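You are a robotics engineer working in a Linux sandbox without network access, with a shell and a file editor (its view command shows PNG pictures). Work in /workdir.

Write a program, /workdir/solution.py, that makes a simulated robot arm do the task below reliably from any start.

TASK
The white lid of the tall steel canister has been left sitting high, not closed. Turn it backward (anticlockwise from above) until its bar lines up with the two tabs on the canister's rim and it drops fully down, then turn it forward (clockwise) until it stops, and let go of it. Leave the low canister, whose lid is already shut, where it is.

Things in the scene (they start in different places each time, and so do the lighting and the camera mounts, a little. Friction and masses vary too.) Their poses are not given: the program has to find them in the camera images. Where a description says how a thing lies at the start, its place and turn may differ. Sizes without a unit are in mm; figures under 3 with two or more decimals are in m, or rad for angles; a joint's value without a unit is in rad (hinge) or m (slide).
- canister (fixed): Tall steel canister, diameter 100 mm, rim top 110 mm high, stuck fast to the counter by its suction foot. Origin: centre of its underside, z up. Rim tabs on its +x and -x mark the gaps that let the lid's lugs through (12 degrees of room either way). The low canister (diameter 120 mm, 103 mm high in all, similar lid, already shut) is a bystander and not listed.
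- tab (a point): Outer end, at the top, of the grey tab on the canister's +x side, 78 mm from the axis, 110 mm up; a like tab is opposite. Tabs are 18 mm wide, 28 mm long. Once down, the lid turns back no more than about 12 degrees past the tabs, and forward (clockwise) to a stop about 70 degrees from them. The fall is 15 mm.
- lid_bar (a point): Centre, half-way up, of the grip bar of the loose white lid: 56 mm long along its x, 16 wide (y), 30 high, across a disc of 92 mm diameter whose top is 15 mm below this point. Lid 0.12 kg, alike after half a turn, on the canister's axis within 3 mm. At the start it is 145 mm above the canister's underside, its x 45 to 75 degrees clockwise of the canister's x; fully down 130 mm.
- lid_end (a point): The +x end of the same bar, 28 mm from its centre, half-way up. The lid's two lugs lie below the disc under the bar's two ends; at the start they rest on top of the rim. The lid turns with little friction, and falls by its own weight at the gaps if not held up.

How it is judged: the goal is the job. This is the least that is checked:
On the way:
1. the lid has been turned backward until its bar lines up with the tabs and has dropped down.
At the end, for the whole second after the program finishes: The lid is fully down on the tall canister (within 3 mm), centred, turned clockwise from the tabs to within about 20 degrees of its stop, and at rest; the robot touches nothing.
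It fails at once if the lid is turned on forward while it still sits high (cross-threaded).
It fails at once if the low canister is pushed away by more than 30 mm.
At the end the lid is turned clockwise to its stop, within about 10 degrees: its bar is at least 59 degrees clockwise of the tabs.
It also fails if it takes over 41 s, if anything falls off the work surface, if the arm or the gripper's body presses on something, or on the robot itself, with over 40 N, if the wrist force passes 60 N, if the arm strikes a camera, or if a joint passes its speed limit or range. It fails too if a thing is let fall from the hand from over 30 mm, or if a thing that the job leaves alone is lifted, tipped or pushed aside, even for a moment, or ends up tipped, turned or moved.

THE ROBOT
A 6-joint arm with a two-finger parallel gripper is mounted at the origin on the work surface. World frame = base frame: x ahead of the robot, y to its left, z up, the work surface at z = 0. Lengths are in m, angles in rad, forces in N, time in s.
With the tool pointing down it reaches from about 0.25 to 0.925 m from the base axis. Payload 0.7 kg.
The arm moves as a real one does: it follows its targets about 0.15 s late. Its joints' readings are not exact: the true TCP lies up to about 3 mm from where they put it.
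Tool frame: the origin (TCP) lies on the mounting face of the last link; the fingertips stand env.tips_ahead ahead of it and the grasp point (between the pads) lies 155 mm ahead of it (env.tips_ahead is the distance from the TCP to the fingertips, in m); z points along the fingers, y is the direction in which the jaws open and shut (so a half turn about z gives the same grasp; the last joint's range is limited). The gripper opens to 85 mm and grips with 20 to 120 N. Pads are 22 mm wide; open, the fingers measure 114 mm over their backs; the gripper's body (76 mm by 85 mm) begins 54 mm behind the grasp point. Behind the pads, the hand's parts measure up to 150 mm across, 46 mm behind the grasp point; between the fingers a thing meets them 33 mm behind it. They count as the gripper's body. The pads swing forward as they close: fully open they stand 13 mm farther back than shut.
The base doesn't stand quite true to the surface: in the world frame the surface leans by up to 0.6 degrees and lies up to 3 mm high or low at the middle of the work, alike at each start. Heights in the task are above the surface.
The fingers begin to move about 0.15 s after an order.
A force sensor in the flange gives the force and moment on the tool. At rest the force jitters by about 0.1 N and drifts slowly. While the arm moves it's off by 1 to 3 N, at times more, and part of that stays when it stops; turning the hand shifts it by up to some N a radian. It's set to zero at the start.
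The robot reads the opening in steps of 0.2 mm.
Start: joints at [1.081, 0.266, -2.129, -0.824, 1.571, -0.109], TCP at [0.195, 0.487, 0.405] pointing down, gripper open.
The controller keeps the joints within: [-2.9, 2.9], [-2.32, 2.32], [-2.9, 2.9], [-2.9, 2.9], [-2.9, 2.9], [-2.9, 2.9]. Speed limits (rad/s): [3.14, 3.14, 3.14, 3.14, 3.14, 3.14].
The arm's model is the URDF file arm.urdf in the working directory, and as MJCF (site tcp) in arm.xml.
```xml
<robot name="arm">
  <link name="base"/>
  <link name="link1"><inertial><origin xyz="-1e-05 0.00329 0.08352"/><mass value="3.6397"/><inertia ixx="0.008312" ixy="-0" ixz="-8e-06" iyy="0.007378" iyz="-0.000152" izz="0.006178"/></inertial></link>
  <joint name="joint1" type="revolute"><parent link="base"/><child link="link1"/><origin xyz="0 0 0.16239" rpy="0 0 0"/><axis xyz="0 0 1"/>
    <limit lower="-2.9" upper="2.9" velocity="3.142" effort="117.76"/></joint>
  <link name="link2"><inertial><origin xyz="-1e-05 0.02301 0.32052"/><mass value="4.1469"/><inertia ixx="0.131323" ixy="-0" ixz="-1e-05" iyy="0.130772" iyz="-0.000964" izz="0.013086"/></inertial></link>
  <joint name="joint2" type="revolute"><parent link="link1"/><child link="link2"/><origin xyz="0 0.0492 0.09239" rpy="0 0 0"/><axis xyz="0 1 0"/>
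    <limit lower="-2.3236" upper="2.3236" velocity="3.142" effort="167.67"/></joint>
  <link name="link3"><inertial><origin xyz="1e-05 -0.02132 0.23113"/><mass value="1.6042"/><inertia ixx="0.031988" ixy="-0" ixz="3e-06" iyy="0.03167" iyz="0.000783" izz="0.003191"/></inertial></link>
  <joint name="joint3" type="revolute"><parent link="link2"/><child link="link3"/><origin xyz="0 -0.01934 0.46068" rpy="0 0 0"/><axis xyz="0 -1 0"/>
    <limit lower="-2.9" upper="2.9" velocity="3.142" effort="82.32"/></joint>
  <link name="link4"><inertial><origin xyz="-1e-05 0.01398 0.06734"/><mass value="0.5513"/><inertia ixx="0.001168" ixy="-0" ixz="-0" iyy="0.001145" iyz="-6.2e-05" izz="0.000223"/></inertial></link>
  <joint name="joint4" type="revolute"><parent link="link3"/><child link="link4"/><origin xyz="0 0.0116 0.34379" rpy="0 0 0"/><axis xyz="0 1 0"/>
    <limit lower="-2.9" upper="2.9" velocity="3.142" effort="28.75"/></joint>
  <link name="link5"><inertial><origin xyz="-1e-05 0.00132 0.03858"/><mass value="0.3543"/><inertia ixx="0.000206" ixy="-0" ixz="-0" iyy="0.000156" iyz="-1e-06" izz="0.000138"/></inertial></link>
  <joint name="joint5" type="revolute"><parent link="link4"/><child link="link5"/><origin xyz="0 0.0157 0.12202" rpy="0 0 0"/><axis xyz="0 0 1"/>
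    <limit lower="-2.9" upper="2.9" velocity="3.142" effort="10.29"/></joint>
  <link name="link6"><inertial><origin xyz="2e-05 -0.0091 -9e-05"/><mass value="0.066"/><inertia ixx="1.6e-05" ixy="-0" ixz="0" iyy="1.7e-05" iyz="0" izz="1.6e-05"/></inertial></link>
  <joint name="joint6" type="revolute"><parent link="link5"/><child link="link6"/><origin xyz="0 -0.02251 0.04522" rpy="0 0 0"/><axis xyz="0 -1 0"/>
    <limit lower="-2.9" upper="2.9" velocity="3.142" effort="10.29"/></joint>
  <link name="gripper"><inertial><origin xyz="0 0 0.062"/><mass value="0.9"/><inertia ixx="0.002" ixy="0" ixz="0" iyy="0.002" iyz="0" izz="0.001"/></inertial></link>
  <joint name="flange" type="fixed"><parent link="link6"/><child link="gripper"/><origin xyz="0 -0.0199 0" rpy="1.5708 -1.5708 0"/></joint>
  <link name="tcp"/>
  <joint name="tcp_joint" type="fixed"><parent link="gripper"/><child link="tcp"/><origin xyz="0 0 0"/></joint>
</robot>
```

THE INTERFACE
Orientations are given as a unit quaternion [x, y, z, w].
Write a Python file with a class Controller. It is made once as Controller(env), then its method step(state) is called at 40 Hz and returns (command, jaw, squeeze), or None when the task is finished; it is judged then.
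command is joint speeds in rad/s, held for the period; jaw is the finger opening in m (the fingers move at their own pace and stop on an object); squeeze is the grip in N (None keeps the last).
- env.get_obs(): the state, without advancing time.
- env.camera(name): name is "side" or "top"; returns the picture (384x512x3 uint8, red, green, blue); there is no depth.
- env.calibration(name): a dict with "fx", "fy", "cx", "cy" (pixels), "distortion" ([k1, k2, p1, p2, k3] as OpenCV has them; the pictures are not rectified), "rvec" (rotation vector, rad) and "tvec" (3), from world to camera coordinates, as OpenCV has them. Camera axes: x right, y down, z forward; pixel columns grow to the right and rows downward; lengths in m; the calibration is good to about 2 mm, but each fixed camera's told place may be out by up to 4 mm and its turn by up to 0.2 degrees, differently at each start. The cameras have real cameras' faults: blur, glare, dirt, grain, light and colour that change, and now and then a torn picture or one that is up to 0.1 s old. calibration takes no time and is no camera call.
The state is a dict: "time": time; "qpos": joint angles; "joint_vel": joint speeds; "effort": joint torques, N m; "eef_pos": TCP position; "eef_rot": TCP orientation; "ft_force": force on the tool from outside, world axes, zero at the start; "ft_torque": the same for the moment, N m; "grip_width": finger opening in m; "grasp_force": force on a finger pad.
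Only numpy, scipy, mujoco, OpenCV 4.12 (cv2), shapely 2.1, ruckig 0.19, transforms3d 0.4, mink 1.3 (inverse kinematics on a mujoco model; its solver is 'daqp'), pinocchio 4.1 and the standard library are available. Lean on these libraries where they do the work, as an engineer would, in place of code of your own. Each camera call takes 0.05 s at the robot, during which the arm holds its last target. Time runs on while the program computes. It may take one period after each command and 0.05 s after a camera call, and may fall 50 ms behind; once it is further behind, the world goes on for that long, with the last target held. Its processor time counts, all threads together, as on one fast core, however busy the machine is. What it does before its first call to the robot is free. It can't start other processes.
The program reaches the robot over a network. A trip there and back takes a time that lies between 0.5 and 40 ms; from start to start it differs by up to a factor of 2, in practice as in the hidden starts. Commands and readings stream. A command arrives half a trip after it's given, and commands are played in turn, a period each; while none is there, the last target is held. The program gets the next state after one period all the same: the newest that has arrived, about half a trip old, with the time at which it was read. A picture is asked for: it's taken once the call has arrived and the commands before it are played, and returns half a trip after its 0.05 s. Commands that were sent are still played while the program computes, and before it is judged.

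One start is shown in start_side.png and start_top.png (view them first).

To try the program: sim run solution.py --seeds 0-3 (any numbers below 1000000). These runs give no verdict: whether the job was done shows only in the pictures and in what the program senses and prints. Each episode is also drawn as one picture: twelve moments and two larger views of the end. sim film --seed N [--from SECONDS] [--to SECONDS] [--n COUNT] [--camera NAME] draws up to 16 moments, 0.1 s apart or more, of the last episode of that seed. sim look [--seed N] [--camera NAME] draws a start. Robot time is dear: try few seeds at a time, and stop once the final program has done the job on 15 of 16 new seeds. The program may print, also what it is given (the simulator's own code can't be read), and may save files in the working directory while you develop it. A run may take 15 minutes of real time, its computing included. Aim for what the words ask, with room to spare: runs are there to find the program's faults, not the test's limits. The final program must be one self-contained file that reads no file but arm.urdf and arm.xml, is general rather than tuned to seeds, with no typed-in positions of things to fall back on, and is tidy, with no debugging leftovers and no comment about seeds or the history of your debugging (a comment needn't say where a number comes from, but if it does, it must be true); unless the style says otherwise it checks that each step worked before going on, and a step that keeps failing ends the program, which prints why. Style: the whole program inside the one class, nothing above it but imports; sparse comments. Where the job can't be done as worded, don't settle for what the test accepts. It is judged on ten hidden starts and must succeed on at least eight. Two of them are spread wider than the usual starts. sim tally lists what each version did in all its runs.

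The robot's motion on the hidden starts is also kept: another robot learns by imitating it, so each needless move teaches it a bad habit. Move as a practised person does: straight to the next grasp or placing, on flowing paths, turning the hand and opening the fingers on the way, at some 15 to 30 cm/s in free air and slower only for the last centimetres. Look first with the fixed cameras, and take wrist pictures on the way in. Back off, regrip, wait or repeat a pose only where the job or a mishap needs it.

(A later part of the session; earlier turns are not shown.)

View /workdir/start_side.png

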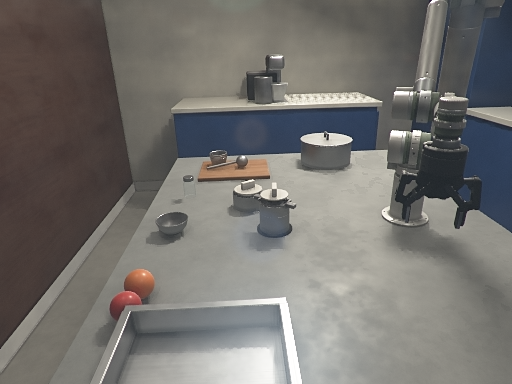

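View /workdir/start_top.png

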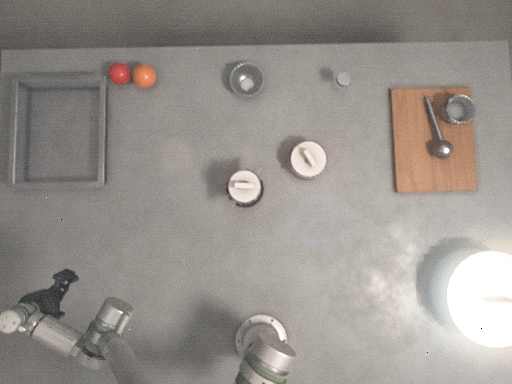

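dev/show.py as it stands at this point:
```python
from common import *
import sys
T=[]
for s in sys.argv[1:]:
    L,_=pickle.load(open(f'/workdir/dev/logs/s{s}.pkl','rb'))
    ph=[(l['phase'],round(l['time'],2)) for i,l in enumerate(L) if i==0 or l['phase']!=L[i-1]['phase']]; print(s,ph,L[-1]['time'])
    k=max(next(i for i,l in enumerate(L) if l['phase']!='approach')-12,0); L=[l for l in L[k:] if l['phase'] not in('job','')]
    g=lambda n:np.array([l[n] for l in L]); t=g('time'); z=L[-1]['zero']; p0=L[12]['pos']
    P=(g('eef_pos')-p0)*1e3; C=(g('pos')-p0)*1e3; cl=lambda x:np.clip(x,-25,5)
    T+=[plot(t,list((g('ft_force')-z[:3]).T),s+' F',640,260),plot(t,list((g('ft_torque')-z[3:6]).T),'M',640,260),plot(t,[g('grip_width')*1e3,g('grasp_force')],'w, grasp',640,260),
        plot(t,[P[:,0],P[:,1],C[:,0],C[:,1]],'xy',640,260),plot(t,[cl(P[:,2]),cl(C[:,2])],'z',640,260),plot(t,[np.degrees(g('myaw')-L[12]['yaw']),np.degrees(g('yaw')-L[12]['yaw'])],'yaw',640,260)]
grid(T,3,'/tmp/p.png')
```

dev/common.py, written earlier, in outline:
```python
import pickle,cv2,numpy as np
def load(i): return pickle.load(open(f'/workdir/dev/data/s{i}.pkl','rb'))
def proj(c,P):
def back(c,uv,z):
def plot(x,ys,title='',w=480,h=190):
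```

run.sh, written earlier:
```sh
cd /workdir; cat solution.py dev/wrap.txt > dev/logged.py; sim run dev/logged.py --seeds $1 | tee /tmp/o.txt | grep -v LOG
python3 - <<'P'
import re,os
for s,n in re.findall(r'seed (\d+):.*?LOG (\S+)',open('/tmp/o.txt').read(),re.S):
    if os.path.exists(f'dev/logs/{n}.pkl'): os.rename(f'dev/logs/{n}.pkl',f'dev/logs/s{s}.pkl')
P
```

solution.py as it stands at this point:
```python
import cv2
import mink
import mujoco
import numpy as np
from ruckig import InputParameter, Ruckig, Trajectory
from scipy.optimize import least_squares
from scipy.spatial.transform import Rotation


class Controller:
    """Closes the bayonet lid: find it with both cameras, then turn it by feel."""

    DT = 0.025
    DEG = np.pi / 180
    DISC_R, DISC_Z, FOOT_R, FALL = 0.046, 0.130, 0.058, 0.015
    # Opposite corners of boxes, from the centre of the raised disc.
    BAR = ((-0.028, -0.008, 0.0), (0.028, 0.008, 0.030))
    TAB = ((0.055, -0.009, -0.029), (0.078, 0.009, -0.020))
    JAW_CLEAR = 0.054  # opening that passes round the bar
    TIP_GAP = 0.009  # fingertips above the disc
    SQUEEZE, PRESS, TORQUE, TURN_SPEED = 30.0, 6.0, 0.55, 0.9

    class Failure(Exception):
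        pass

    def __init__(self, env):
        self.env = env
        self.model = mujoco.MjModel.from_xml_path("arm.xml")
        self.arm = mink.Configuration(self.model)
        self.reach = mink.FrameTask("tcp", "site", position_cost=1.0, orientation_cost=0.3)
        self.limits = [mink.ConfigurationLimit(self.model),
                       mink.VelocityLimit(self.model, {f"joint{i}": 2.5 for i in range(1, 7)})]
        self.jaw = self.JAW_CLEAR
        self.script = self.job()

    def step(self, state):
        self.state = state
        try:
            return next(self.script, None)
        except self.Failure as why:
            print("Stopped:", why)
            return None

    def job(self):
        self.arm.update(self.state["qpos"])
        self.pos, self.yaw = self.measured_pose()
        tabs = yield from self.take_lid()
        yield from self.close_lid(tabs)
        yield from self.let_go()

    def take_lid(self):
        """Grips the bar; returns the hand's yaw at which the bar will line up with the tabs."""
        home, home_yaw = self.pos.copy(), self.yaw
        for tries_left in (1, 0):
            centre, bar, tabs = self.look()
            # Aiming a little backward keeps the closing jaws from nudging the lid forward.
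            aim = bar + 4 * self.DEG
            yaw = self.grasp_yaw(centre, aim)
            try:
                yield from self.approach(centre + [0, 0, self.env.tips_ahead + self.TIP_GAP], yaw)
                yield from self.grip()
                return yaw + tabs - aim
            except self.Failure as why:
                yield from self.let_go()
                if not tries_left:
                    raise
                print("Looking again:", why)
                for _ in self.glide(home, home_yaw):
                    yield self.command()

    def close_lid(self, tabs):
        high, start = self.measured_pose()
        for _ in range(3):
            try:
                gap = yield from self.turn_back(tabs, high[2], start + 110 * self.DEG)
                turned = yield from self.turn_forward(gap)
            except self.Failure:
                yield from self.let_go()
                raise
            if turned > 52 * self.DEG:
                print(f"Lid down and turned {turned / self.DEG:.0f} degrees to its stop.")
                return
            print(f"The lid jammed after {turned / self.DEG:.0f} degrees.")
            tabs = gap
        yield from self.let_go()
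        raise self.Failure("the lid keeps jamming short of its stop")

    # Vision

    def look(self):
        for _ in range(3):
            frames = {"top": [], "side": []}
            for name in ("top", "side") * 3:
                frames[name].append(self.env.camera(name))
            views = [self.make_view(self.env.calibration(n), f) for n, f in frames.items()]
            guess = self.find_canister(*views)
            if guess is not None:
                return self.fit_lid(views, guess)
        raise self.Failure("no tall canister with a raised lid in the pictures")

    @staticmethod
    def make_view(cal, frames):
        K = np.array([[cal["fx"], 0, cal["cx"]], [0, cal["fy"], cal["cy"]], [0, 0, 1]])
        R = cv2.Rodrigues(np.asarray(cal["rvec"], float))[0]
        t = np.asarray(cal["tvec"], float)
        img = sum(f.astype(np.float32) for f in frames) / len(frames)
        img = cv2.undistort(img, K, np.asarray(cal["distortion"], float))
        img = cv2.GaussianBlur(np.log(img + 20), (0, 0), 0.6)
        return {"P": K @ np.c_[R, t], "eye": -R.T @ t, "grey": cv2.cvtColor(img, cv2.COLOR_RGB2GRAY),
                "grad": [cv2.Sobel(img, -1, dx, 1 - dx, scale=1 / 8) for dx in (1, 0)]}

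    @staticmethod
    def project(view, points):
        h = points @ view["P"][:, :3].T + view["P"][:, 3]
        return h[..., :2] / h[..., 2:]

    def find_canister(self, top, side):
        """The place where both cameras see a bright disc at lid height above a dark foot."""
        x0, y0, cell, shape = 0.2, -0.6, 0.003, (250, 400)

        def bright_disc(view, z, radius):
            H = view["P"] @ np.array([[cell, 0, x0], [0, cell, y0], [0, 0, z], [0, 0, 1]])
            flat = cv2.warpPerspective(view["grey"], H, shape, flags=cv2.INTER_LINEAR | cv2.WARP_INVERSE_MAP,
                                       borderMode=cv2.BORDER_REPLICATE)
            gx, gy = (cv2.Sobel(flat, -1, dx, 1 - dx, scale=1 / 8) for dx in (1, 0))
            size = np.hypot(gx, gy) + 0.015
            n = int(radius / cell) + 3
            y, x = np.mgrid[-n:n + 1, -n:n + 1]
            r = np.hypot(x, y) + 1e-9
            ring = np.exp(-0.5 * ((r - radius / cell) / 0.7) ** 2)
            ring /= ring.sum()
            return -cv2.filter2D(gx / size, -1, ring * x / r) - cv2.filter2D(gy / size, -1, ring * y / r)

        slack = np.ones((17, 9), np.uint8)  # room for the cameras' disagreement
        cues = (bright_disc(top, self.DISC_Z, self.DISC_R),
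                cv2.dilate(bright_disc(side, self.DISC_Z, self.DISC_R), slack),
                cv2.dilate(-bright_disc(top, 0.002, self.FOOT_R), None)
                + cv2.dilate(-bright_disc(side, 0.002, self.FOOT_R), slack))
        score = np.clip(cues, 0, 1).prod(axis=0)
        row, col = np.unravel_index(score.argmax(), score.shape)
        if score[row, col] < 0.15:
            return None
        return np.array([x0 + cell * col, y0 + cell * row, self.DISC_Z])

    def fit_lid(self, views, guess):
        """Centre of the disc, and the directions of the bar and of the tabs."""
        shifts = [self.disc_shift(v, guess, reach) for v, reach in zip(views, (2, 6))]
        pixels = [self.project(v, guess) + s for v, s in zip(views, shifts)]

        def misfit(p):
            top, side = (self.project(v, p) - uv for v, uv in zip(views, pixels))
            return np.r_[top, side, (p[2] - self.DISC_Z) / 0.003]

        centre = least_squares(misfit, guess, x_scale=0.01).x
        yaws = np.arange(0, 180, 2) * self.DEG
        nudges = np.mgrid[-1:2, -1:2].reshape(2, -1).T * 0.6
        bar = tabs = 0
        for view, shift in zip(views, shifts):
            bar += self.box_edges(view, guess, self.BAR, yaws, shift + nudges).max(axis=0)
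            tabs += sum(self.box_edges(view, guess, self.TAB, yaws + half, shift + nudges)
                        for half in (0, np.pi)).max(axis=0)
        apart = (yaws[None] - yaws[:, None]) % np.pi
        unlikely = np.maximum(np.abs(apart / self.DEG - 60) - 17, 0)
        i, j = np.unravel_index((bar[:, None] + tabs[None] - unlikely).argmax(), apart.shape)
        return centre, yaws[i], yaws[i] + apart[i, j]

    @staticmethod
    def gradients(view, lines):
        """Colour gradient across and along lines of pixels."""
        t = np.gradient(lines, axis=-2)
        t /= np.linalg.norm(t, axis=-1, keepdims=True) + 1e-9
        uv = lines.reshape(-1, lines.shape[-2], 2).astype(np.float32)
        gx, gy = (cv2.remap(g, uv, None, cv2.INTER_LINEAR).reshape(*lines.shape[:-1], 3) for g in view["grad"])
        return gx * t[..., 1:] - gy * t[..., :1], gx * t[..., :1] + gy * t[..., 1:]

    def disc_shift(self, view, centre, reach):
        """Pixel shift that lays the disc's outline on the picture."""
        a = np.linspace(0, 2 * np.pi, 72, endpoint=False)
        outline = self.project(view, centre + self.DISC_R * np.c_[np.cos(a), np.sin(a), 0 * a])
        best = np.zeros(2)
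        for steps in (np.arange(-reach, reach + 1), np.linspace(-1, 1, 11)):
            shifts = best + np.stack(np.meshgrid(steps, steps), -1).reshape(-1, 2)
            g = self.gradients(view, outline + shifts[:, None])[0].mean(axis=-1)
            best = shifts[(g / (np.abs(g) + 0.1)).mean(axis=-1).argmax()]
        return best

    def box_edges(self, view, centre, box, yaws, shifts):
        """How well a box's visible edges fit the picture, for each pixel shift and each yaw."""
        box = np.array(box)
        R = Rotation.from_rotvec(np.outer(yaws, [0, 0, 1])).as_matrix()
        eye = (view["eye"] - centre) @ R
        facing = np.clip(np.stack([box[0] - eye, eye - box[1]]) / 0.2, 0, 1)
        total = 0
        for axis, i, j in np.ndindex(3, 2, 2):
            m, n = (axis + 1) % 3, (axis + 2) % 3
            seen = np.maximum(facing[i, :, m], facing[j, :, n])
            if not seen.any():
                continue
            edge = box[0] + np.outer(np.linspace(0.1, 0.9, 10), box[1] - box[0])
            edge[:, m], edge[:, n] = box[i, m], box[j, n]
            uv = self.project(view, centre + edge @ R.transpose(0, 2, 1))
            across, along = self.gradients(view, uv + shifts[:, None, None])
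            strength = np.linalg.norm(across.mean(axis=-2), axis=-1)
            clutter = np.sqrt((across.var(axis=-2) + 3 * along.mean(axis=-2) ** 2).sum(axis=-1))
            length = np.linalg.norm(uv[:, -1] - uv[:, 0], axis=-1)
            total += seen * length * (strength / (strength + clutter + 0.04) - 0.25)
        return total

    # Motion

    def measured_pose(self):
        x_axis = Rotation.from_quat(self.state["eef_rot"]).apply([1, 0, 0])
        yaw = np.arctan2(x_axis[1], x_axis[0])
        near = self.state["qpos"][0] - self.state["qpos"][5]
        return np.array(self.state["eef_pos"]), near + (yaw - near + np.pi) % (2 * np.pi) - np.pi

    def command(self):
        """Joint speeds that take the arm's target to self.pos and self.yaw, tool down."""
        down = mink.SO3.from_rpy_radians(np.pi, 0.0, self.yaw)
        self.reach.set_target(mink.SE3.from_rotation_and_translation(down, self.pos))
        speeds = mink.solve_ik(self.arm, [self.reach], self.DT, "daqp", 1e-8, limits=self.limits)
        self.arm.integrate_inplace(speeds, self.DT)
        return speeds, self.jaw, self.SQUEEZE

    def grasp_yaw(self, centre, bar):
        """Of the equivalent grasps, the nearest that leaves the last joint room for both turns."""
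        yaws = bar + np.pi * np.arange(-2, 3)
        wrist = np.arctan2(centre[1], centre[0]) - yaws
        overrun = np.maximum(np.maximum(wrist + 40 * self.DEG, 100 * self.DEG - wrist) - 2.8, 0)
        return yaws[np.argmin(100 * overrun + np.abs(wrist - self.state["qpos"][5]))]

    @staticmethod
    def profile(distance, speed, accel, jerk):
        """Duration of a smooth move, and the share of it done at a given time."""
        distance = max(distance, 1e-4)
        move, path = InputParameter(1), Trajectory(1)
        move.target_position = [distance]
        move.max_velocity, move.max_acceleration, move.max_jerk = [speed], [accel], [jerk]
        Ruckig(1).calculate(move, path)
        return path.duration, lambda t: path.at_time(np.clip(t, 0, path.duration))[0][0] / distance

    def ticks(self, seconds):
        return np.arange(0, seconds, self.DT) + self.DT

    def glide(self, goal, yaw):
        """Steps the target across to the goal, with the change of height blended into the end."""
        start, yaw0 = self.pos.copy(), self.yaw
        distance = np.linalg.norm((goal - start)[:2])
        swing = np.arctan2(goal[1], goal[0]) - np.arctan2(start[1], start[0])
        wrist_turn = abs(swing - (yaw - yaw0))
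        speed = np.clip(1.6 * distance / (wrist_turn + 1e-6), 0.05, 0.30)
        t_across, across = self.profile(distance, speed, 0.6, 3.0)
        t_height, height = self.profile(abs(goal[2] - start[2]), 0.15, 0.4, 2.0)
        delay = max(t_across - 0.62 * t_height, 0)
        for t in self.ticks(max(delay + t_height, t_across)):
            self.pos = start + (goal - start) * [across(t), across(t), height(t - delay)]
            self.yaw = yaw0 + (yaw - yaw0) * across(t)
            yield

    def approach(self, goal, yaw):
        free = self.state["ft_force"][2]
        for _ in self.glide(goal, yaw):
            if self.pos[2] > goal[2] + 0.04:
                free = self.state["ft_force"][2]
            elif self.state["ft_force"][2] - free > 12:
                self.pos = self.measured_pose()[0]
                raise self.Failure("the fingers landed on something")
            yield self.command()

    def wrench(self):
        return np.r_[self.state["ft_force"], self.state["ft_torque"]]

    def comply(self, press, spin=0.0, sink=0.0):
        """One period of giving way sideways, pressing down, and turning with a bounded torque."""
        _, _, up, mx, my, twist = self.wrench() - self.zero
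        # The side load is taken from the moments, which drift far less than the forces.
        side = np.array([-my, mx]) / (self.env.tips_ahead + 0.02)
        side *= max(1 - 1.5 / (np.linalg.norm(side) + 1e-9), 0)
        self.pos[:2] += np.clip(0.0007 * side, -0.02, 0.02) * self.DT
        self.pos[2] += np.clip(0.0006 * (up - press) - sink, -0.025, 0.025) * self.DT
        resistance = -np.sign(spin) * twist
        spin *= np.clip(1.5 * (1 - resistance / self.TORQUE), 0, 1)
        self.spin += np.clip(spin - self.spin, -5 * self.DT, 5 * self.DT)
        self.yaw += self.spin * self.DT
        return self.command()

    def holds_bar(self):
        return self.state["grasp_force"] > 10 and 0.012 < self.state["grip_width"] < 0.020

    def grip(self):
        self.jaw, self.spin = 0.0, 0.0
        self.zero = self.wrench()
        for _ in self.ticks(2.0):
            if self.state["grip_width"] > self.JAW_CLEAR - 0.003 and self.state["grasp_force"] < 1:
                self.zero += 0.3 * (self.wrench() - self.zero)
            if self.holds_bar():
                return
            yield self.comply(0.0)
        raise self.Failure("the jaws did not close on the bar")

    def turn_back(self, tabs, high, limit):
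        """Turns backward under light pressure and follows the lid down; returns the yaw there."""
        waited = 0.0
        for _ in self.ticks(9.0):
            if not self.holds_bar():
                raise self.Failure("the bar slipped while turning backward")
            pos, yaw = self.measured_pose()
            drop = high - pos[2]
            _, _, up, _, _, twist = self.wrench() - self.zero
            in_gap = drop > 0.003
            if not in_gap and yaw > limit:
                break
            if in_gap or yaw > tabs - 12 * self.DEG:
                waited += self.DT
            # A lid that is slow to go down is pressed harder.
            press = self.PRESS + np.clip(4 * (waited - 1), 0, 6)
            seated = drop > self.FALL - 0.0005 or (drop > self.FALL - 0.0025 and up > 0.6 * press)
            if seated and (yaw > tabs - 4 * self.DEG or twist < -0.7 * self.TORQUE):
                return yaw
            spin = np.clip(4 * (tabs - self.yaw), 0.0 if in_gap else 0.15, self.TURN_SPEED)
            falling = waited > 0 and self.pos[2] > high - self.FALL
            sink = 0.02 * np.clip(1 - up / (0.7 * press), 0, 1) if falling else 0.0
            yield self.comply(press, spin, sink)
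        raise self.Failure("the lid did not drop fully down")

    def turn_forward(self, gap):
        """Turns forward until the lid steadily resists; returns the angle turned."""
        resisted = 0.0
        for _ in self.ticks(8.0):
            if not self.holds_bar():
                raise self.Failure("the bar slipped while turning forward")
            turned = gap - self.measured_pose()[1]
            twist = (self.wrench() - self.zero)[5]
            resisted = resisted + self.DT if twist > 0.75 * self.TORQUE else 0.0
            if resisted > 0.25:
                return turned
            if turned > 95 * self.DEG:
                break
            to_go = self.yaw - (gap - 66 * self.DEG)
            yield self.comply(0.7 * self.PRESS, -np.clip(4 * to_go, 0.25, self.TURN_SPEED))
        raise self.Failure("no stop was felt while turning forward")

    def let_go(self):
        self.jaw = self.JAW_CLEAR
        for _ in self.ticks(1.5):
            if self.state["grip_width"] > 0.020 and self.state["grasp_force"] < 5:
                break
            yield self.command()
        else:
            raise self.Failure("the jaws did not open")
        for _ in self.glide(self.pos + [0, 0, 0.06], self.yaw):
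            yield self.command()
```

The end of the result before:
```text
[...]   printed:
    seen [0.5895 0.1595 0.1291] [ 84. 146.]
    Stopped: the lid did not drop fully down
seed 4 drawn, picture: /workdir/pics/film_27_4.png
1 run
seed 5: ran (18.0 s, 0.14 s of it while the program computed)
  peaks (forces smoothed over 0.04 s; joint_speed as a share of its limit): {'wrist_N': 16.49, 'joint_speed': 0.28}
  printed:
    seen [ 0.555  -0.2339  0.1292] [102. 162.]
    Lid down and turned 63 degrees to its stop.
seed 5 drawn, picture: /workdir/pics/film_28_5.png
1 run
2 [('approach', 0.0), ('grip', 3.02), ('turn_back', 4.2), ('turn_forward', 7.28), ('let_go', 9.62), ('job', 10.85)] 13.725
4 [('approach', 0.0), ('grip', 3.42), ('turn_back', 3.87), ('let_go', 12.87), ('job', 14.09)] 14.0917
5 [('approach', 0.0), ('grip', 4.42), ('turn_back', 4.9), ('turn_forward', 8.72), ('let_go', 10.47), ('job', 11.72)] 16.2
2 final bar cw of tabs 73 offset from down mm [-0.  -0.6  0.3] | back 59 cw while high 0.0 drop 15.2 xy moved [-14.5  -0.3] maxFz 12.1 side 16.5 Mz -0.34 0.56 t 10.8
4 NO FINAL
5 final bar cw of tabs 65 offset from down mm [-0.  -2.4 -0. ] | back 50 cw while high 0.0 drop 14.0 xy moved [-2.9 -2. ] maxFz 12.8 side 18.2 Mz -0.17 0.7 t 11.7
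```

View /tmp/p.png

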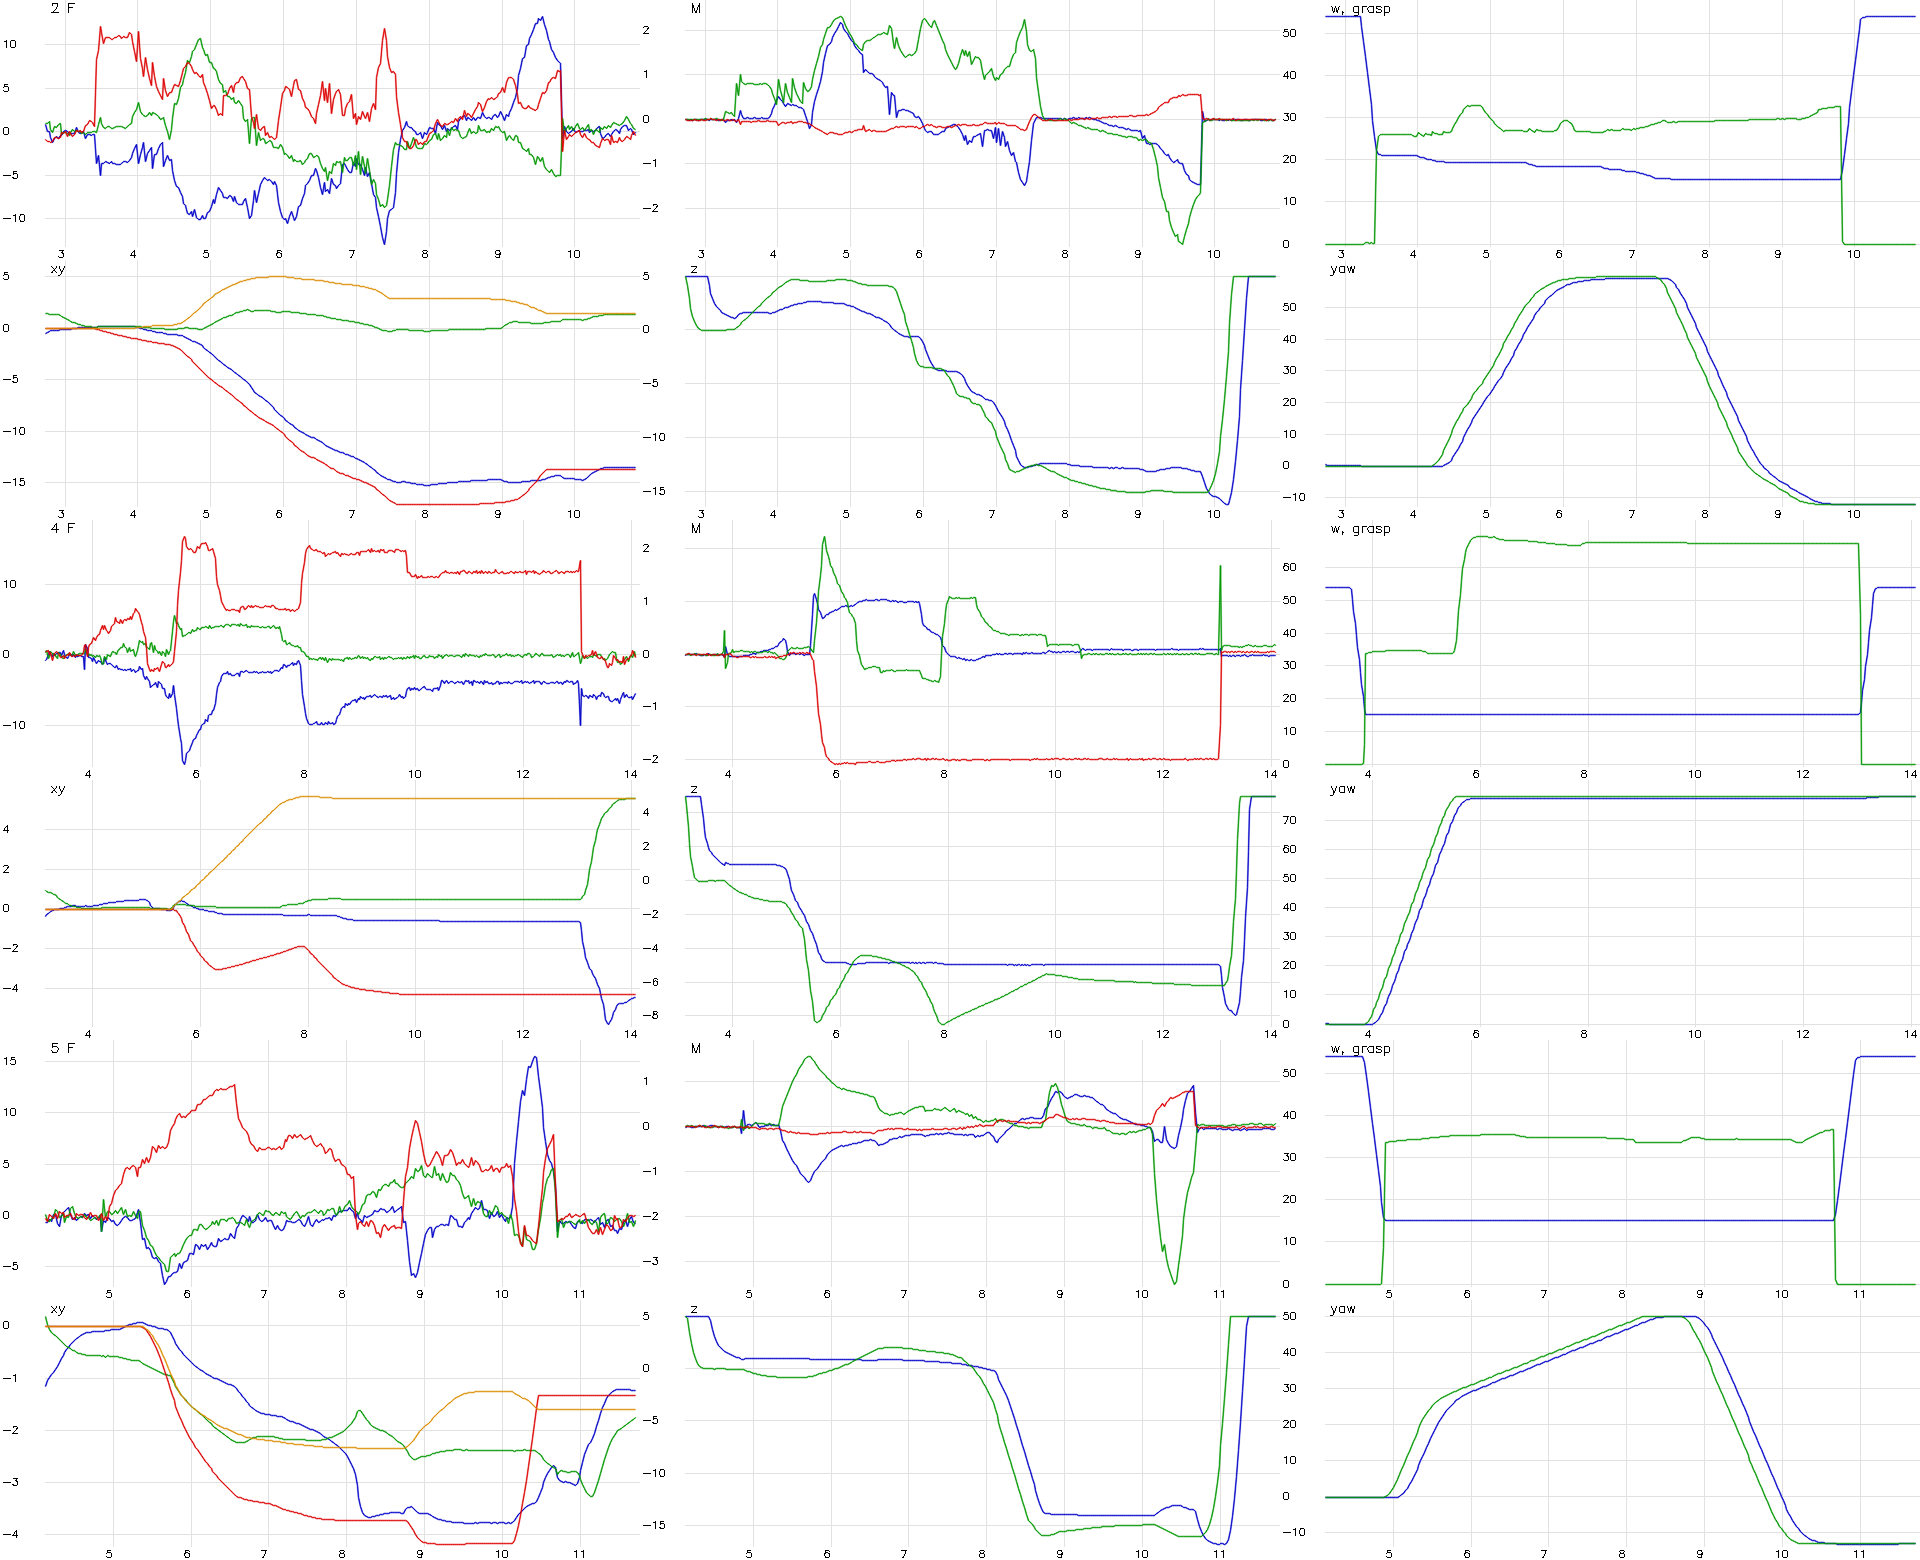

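```bash
cd /workdir; python3 - <<'E'
s=open('solution.py').read()
s=s.replace('''            if in_gap or yaw > tabs - 12 * self.DEG:
''','''            if drop > 0.0015:  # the lugs are entering the gaps, whatever the cameras said
                tabs = min(tabs, yaw + 9 * self.DEG)
            if yaw > tabs - 12 * self.DEG:
''')
s=s.replace("if seated and (yaw > tabs - 4 * self.DEG or twist < -0.7 * self.TORQUE):","if seated and yaw > tabs - 4 * self.DEG:")
s=s.replace('''            falling = waited''','''            if in_gap and twist < -0.7 * self.TORQUE:  # ease off the far side of the gaps
                tabs, spin = min(tabs, yaw), -0.1
            falling = waited''')
s=s.replace('0.012 < self.state["grip_width"] < 0.020','self.state["grip_width"] > 0.012')
s=s.replace('''            if self.holds_bar():
                return''','''            if self.holds_bar() and self.state["grip_width"] < 0.020:
                return''').replace("self.ticks(2.0)","self.ticks(3.0)")
s=s.replace('''            if self.state["grip_width"] > 0.020 and self.state["grasp_force"] < 5''','''            if self.state["grip_width"] > 0.020 and self.state["grasp_force"] < 5''')
open('solution.py','w').write(s)
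E
bash dev/run.sh 4 0,0,0,0,25;  bash dev/run.sh 11 -5,5,-4,-12,0; bash dev/run.sh 6 0,0,40,0,0; cd dev; python3 show.py 4 11; python3 final.py 4 11
```

View /tmp/p.png

```text
seed 4: ran (14.35 s, 0.15 s of it while the program computed)
  peaks (forces smoothed over 0.04 s; joint_speed as a share of its limit): {'wrist_N': 28.67, 'joint_speed': 0.36}
  printed:
    seen [0.5895 0.1595 0.1291] [ 84. 146.]
    Lid down and turned 71 degrees to its stop.
seed 4 drawn, picture: /workdir/pics/film_29_4.png
1 run
seed 11: ran (14.12 s, 0.14 s of it while the program computed)
  peaks (forces smoothed over 0.04 s; joint_speed as a share of its limit): {'wrist_N': 15.23, 'joint_speed': 0.39}
  printed:
    seen [0.4986 0.0939 0.1309] [ 82. 142.]
    Lid down and turned 66 degrees to its stop.
seed 11 drawn, picture: /workdir/pics/film_30_11.png
1 run
seed 6: ran (19.4 s, 0.29 s of it while the program computed)
  peaks (forces smoothed over 0.04 s; joint_speed as a share of its limit): {'wrist_N': 0.94, 'joint_speed': 0.32}
  printed:
    seen [0.5957 0.1548 0.1309] [ 96. 168.]
    Looking again: the jaws did not close on the bar
    seen [0.5957 0.1548 0.1309] [ 96. 170.]
    Stopped: the jaws did not close on the bar
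seed 6 drawn, picture: /workdir/pics/film_31_6.png
1 run
4 [('approach', 0.0), ('grip', 3.42), ('turn_back', 3.87), ('turn_forward', 5.77), ('let_go', 8.07), ('job', 9.29)] 12.6417
11 [('approach', 0.0), ('grip', 3.35), ('turn_back', 3.8), ('turn_forward', 5.88), ('let_go', 7.8), ('job', 9.03)] 12.4
4 final bar cw of tabs 65 offset from down mm [ 0.8 -0.1  0.6] | back 63 cw while high 0.0 drop 15.1 xy moved [ 0.  -0.2] maxFz 26.4 side 14.0 Mz -0.06 0.86 t 9.3
11 final bar cw of tabs 65 offset from down mm [-1.6 -1.3 -0.1] | back 67 cw while high 0.0 drop 14.3 xy moved [ 0.9 -2.5] maxFz 10.6 side 16.3 Mz -0.07 0.59 t 9.0
```

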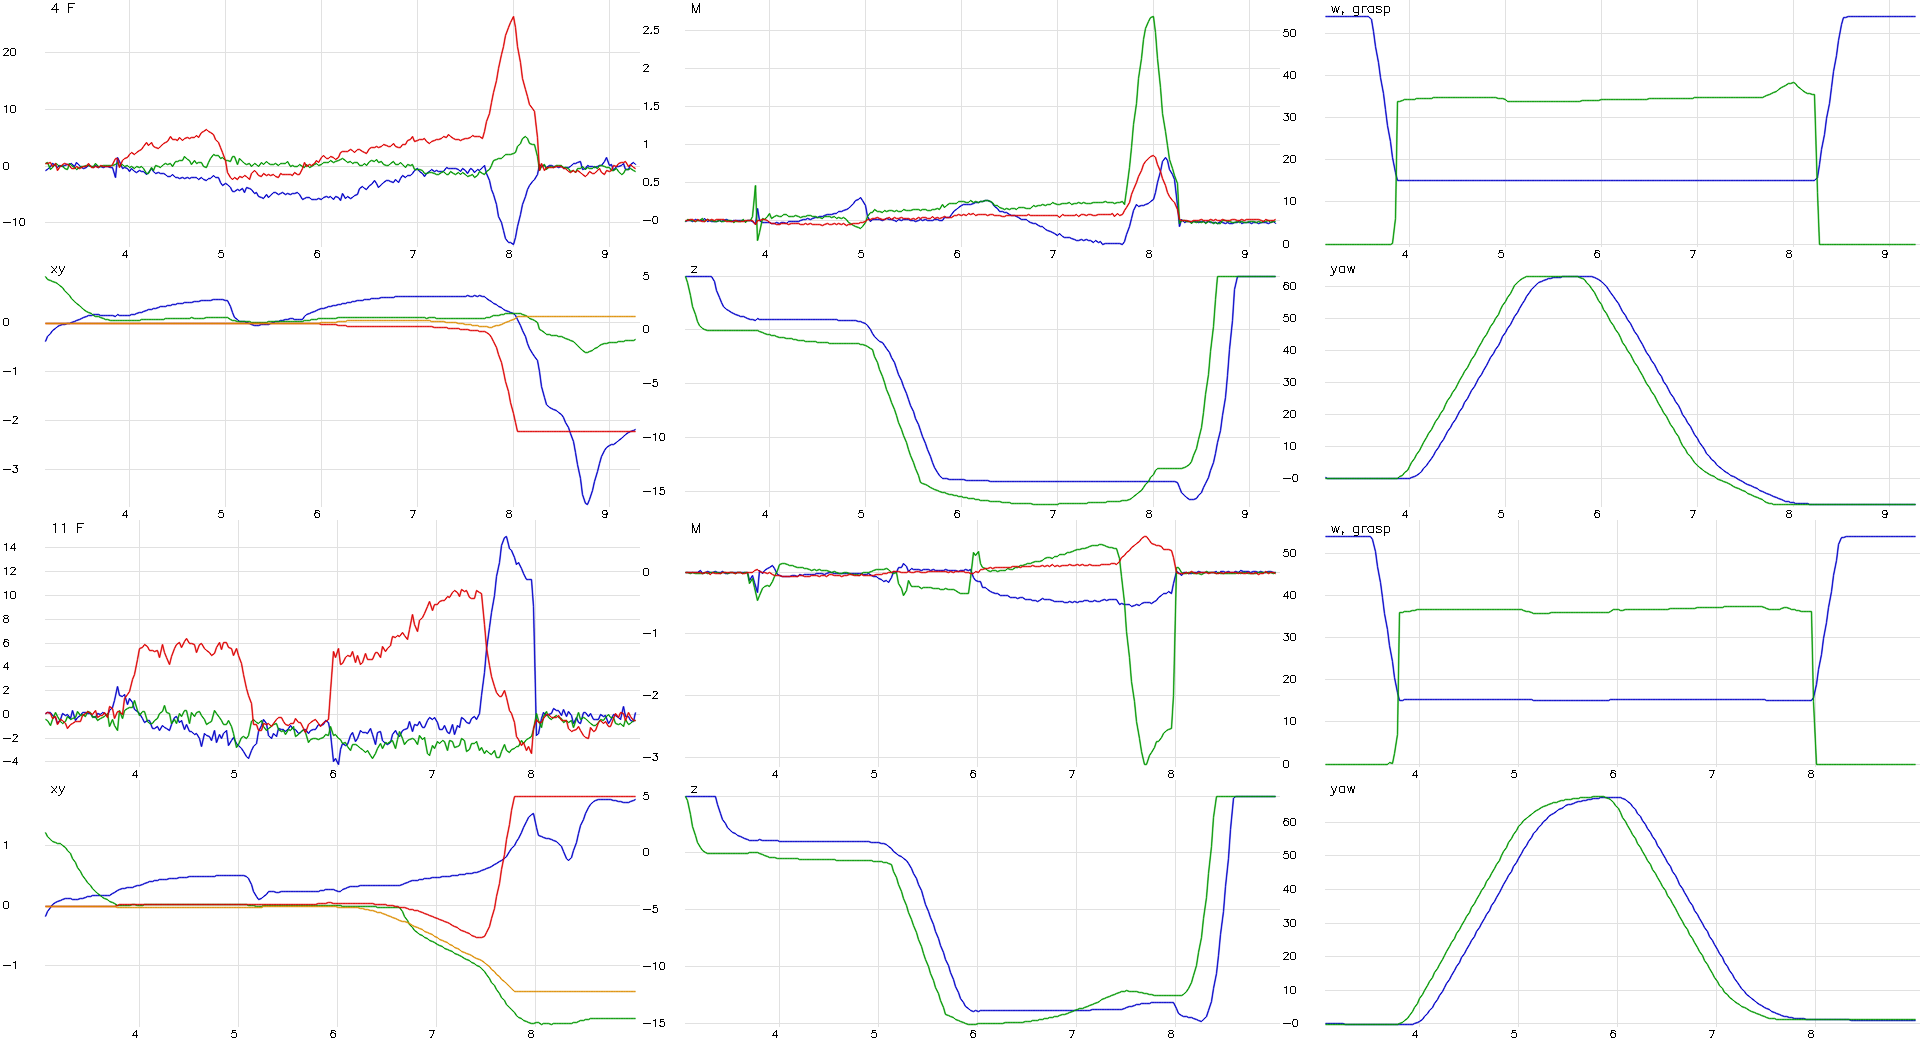

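```bash
cd /workdir; python3 - <<'E'
s=open('solution.py').read()
s=s.replace("if resisted > 0.25:","if resisted > 0.45:")
s=s.replace("        self.jaw = self.JAW_CLEAR\n        self.script","        self.jaw, self.spin = self.JAW_CLEAR, 0.0\n        self.script")
open('solution.py','w').write(s)
E
cat > dev/stress.py <<'E'
from common import *
import sys,os
os.chdir('/workdir'); sys.path.insert(0,'.')
from solution import Controller
c=Controller(None); rng=np.random.default_rng(0)
def run(d,f):
    v=[c.make_view(d['cal'][n],[f(n,x) for x in d[n]]) for n in('top','side')]
    g=c.find_canister(*v)
    return None if g is None else c.fit_lid(v,g)
def deg(gt,gs,nz=0,bl=0):
    def f(n,x):
        x=x.astype(np.float32)
        if bl: x=cv2.GaussianBlur(x,(0,0),bl)
        return np.clip(x*(gt if n=='top' else gs)+rng.normal(0,nz+1e-9,x.shape),0,255).astype(np.uint8)
    return f
D=[load(i) for i in range(20)]; R=[run(d,lambda n,x:x) for d in D]
print('frame spread',[round(max(np.abs(cv2.blur(d[n][a].astype(np.float32)-d[n][a-1],(15,15))).max() for a in range(3) for n in('top','side'))) for d in D])
w=lambda a:abs((np.degrees(a)+90)%180-90)
for name,f in dict(top_bright=deg(1.4,1),side_bright=deg(1,1.6),both=deg(1.3,1.4),dark=deg(.45,.45,5),noise=deg(1,1,15),blur=deg(1,1,3,1.2)).items():
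    o=[run(d,f) for d in D]
    E=np.array([[np.linalg.norm(a[0]-r[0])*1e3,w(a[1]-r[1]),w(a[2]-r[2])] for a,r in zip(o,R) if a])
    print(name,'missed',[i for i,a in enumerate(o) if a is None],'worst3 mm,bar,tab',np.sort(E,0)[-3:].T.round(1).tolist())
E
cd dev; python3 stress.py
```

```bash
cd /workdir; bash dev/run.sh 14-15; bash dev/run.sh 18; cd dev; python3 show.py 14 15 18; python3 final.py 14 15 18
```

View /tmp/p.png

```text
frame spread [1, 11, 12, 3, 8, 5, 18, 5, 23, 12, 31, 38, 40, 5, 25, 4, 4, 8, 2, 1]
top_bright missed [] worst3 mm,bar,tab [[2.7, 8.9, 9.3], [2.0, 6.0, 6.0], [0.0, 2.0, 4.0]]
side_bright missed [] worst3 mm,bar,tab [[0.9, 0.9, 1.1], [2.0, 4.0, 8.0], [0.0, 0.0, 0.0]]
both missed [] worst3 mm,bar,tab [[2.8, 8.3, 8.8], [2.0, 6.0, 16.0], [0.0, 2.0, 6.0]]
dark missed [] worst3 mm,bar,tab [[0.5, 0.6, 0.6], [2.0, 2.0, 4.0], [2.0, 2.0, 2.0]]
noise missed [] worst3 mm,bar,tab [[0.6, 0.6, 0.6], [2.0, 6.0, 6.0], [2.0, 2.0, 2.0]]
blur missed [] worst3 mm,bar,tab [[1.1, 1.3, 1.5], [2.0, 4.0, 4.0], [2.0, 2.0, 2.0]]
```

```text
seed 14: ran (16.23 s, 0.16 s of it while the program computed)
  peaks (forces smoothed over 0.04 s; joint_speed as a share of its limit): {'wrist_N': 20.68, 'joint_speed': 0.28}
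  printed:
    seen [ 0.5901 -0.2659  0.13  ] [154. 206.]
    Lid down and turned 65 degrees to its stop.
seed 15: ran (13.95 s, 0.16 s of it while the program computed)
  peaks (forces smoothed over 0.04 s; joint_speed as a share of its limit): {'wrist_N': 24.06, 'joint_speed': 0.4}
  printed:
    seen [0.6184 0.2551 0.1307] [ 86. 142.]
    Lid down and turned 68 degrees to its stop.
seed 14 drawn, picture: /workdir/pics/film_33_14.png
seed 15 drawn, picture: /workdir/pics/film_33_15.png
2 run
seed 18: ran (15.78 s, 0.15 s of it while the program computed)
  peaks (forces smoothed over 0.04 s; joint_speed as a share of its limit): {'wrist_N': 26.63, 'joint_speed': 0.28}
  printed:
    seen [ 0.5072 -0.1821  0.1285] [ 94. 146.]
    Lid down and turned 68 degrees to its stop.
seed 18 drawn, picture: /workdir/pics/film_34_18.png
1 run
14 [('approach', 0.0), ('grip', 4.57), ('turn_back', 5.02), ('turn_forward', 6.69), ('let_go', 8.74), ('job', 9.97)] 14.5167
15 [('approach', 0.0), ('grip', 3.32), ('turn_back', 3.77), ('turn_forward', 5.59), ('let_go', 7.82), ('job', 9.04)] 12.2417
18 [('approach', 0.0), ('grip', 4.19), ('turn_back', 4.64), ('turn_forward', 6.34), ('let_go', 8.62), ('job', 9.84)] 14.0417
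14 final bar cw of tabs 65 offset from down mm [-1.1  1.3  0.6] | back 47 cw while high 0.0 drop 14.7 xy moved [-0.5 -0.1] maxFz 17.2 side 10.9 Mz -0.08 0.67 t 9.9
15 final bar cw of tabs 65 offset from down mm [0.5 0.6 0.3] | back 52 cw while high 0.0 drop 15.0 xy moved [-0.2 -0.3] maxFz 21.4 side 13.4 Mz -0.08 0.97 t 9.0
18 final bar cw of tabs 67 offset from down mm [-0.1  1.2  0.4] | back 47 cw while high 0.0 drop 14.8 xy moved [-0.6  0.3] maxFz 24.0 side 11.5 Mz -0.07 0.77 t 9.8
```

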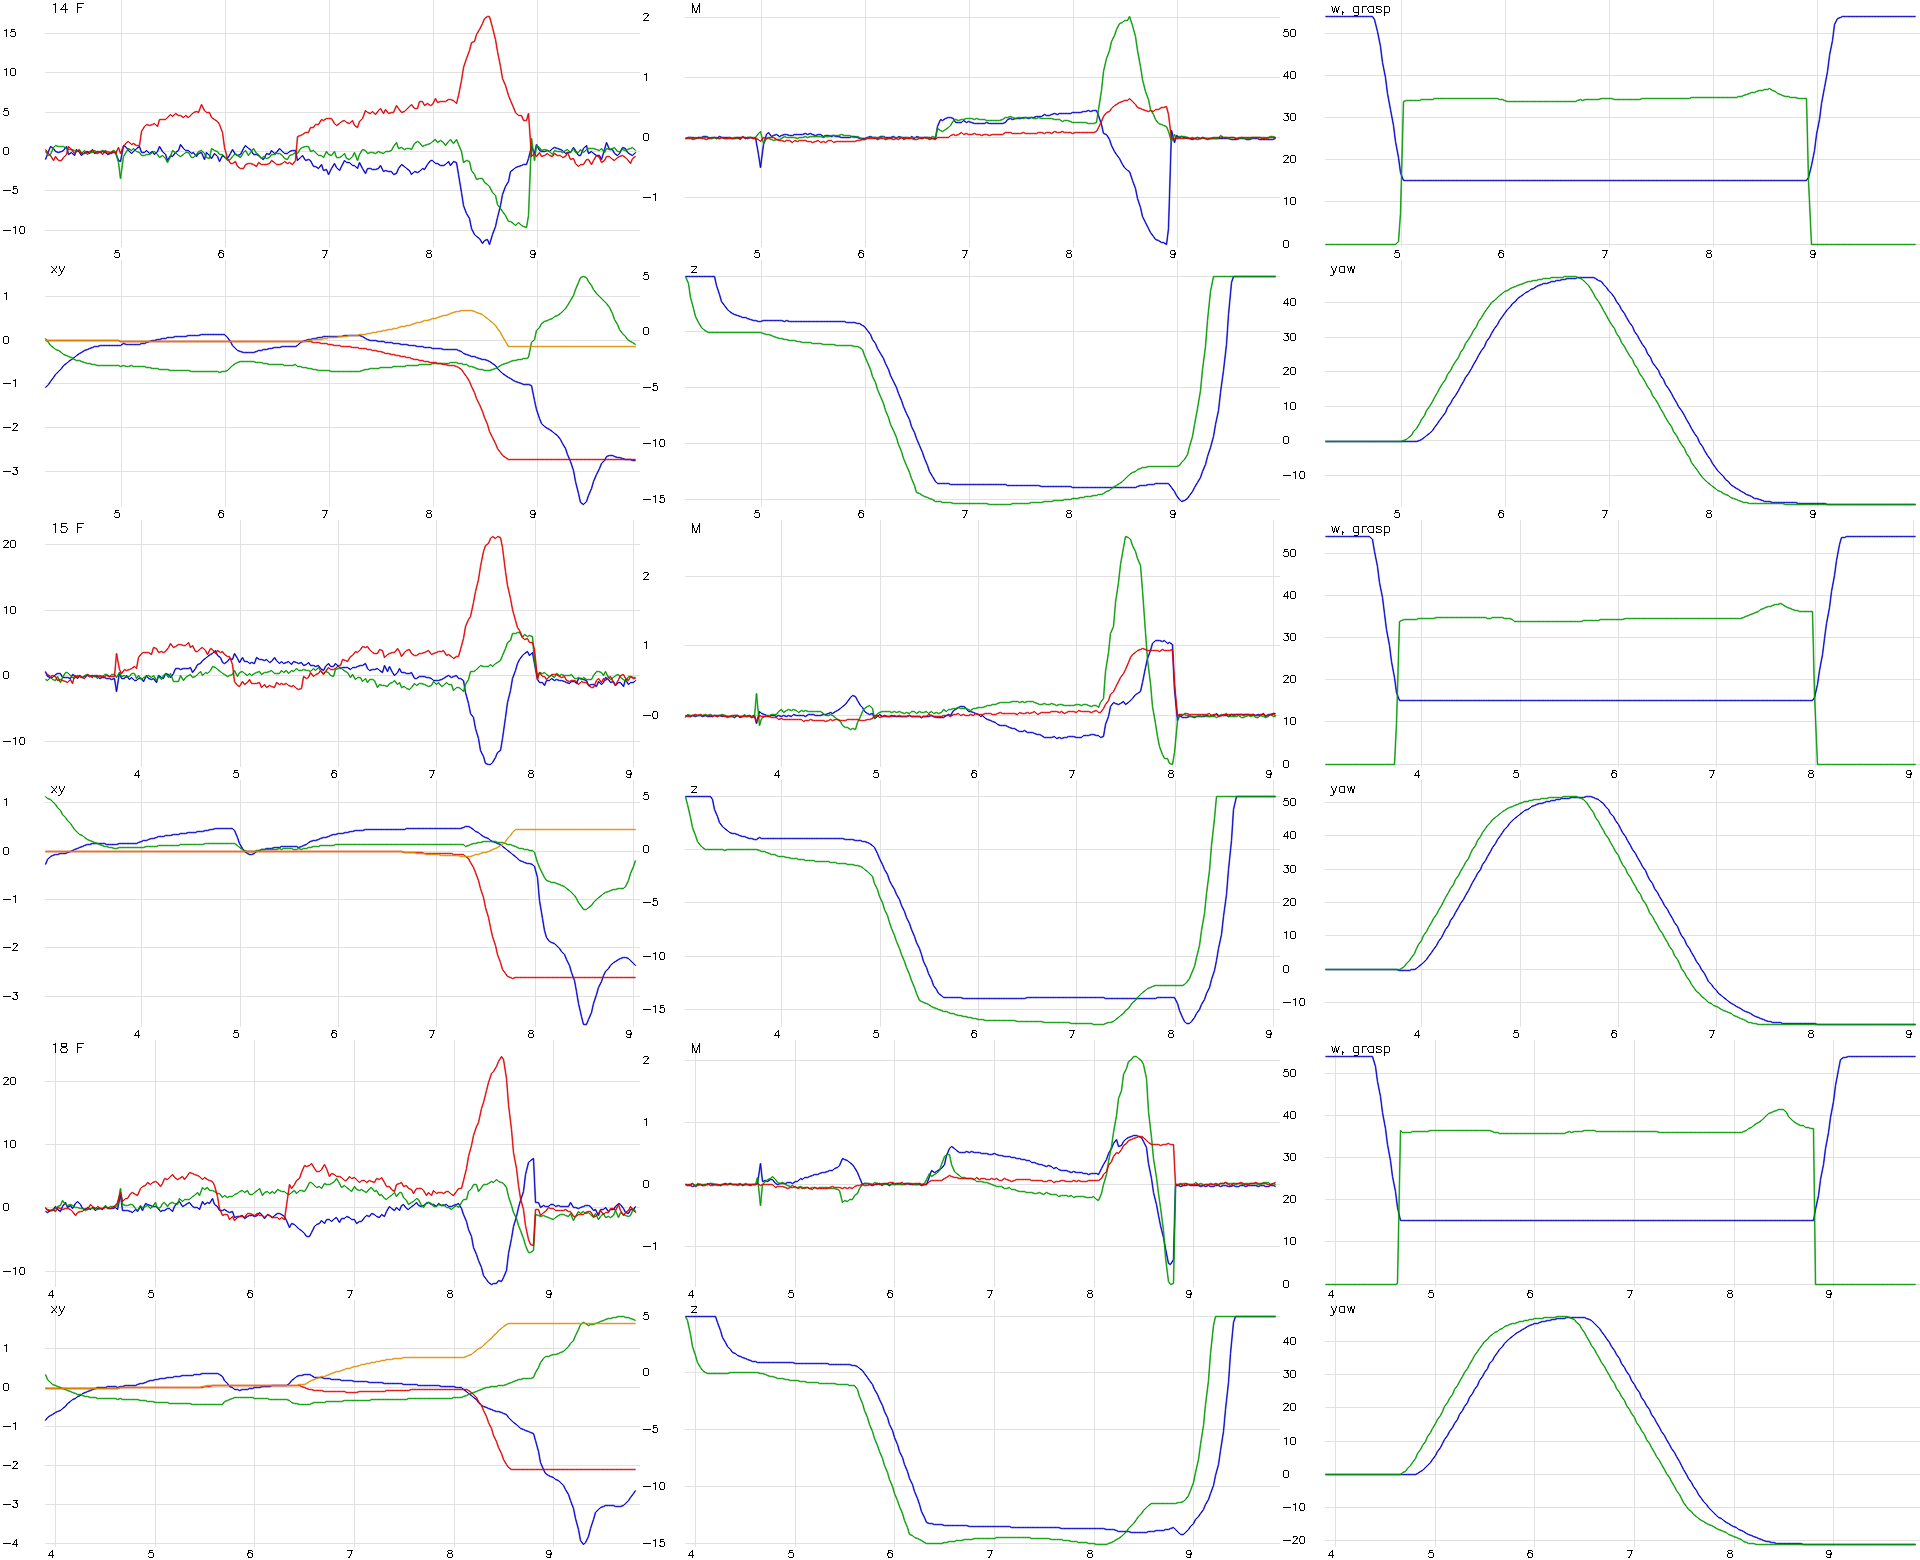

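```bash
cd /workdir; cp dev/wrap.txt /tmp/wrap.bak; sed -i 's/^class Controller(Base):/&\n    TORQUE=1.6/' dev/wrap.txt; bash dev/run.sh 15; cp /tmp/wrap.bak dev/wrap.txt; cd dev; python3 final.py 15; python3 - <<'E'
import pickle,numpy as np
L,_=pickle.load(open('logs/s15.pkl','rb')); F=[l for l in L if l['phase']=='turn_forward']
for l in F[55::3]: print(round(np.degrees(F[0]['myaw']-l['myaw']),1),(l['ft_torque']-l['zero'][3:]).round(2),(l['ft_force']-l['zero'][:3]).round(0),(l['eef_pos']-F[0]['eef_pos']).round(4)*1e3,round(l['grip_width']*1e3,1))
E
```

```text
seed 15: ran (14.22 s, 0.16 s of it while the program computed)
  peaks (forces smoothed over 0.04 s; joint_speed as a share of its limit): {'wrist_N': 27.06, 'joint_speed': 0.4}
  printed:
    seen [0.6184 0.2551 0.1307] [ 86. 142.]
    Lid down and turned 71 degrees to its stop.
seed 15 drawn, picture: /workdir/pics/film_35_15.png
1 run
15 final bar cw of tabs 65 offset from down mm [0.5 1.1 0.7] | back 52 cw while high 0.0 drop 14.9 xy moved [-0.3 -0.4] maxFz 24.2 side 13.9 Mz -0.08 1.76 t 9.3
56.8 [-0.29  0.16  0.07] [-1. -1.  3.] [ 0.4  0.1 -0.4] 15.3
59.2 [-0.31  0.16  0.06] [-0. -2.  4.] [ 0.4  0.1 -0.4] 15.3
60.9 [-0.28  0.15  0.07] [ 0. -1.  3.] [ 0.4  0.1 -0.4] 15.3
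62.3 [-0.28  0.15  0.07] [ 0. -2.  3.] [ 0.4  0.1 -0.4] 15.3
63.6 [-0.3   0.26  0.1 ] [-1. -2.  6.] [ 0.4  0.1 -0.4] 15.3
64.7 [0.13 1.18 0.3 ] [-6.  1.  9.] [ 0.4  0.1 -0.5] 15.3
65.8 [0.16 1.94 0.5 ] [-10.   1.  15.] [ 0.3  0.1 -0.5] 15.3
66.8 [0.15 2.68 0.76] [-14.   1.  21.] [ 0.2  0.2 -0.5] 15.3
67.8 [0.26 2.51 1.13] [-14.   1.  22.] [ 0.1  0.2 -0.5] 15.3
68.8 [0.07 1.97 1.17] [-11.   0.  21.] [-0.   0.1 -0.5] 15.3
69.5 [0.71 0.61 1.38] [-4.  4. 13.] [-0.1  0.1 -0.5] 15.3
70.0 [ 1.03 -0.37  1.52] [2. 6. 8.] [-0.2  0.  -0.4] 15.3
70.4 [ 1.09 -0.76  1.65] [4. 6. 5.] [-0.3  0.  -0.4] 15.3
70.7 [ 1.06 -0.73  1.7 ] [3. 6. 5.] [-0.3 -0.  -0.3] 15.3
70.8 [ 1.   -0.69  1.73] [3. 6. 5.] [-0.3 -0.  -0.3] 15.3
```

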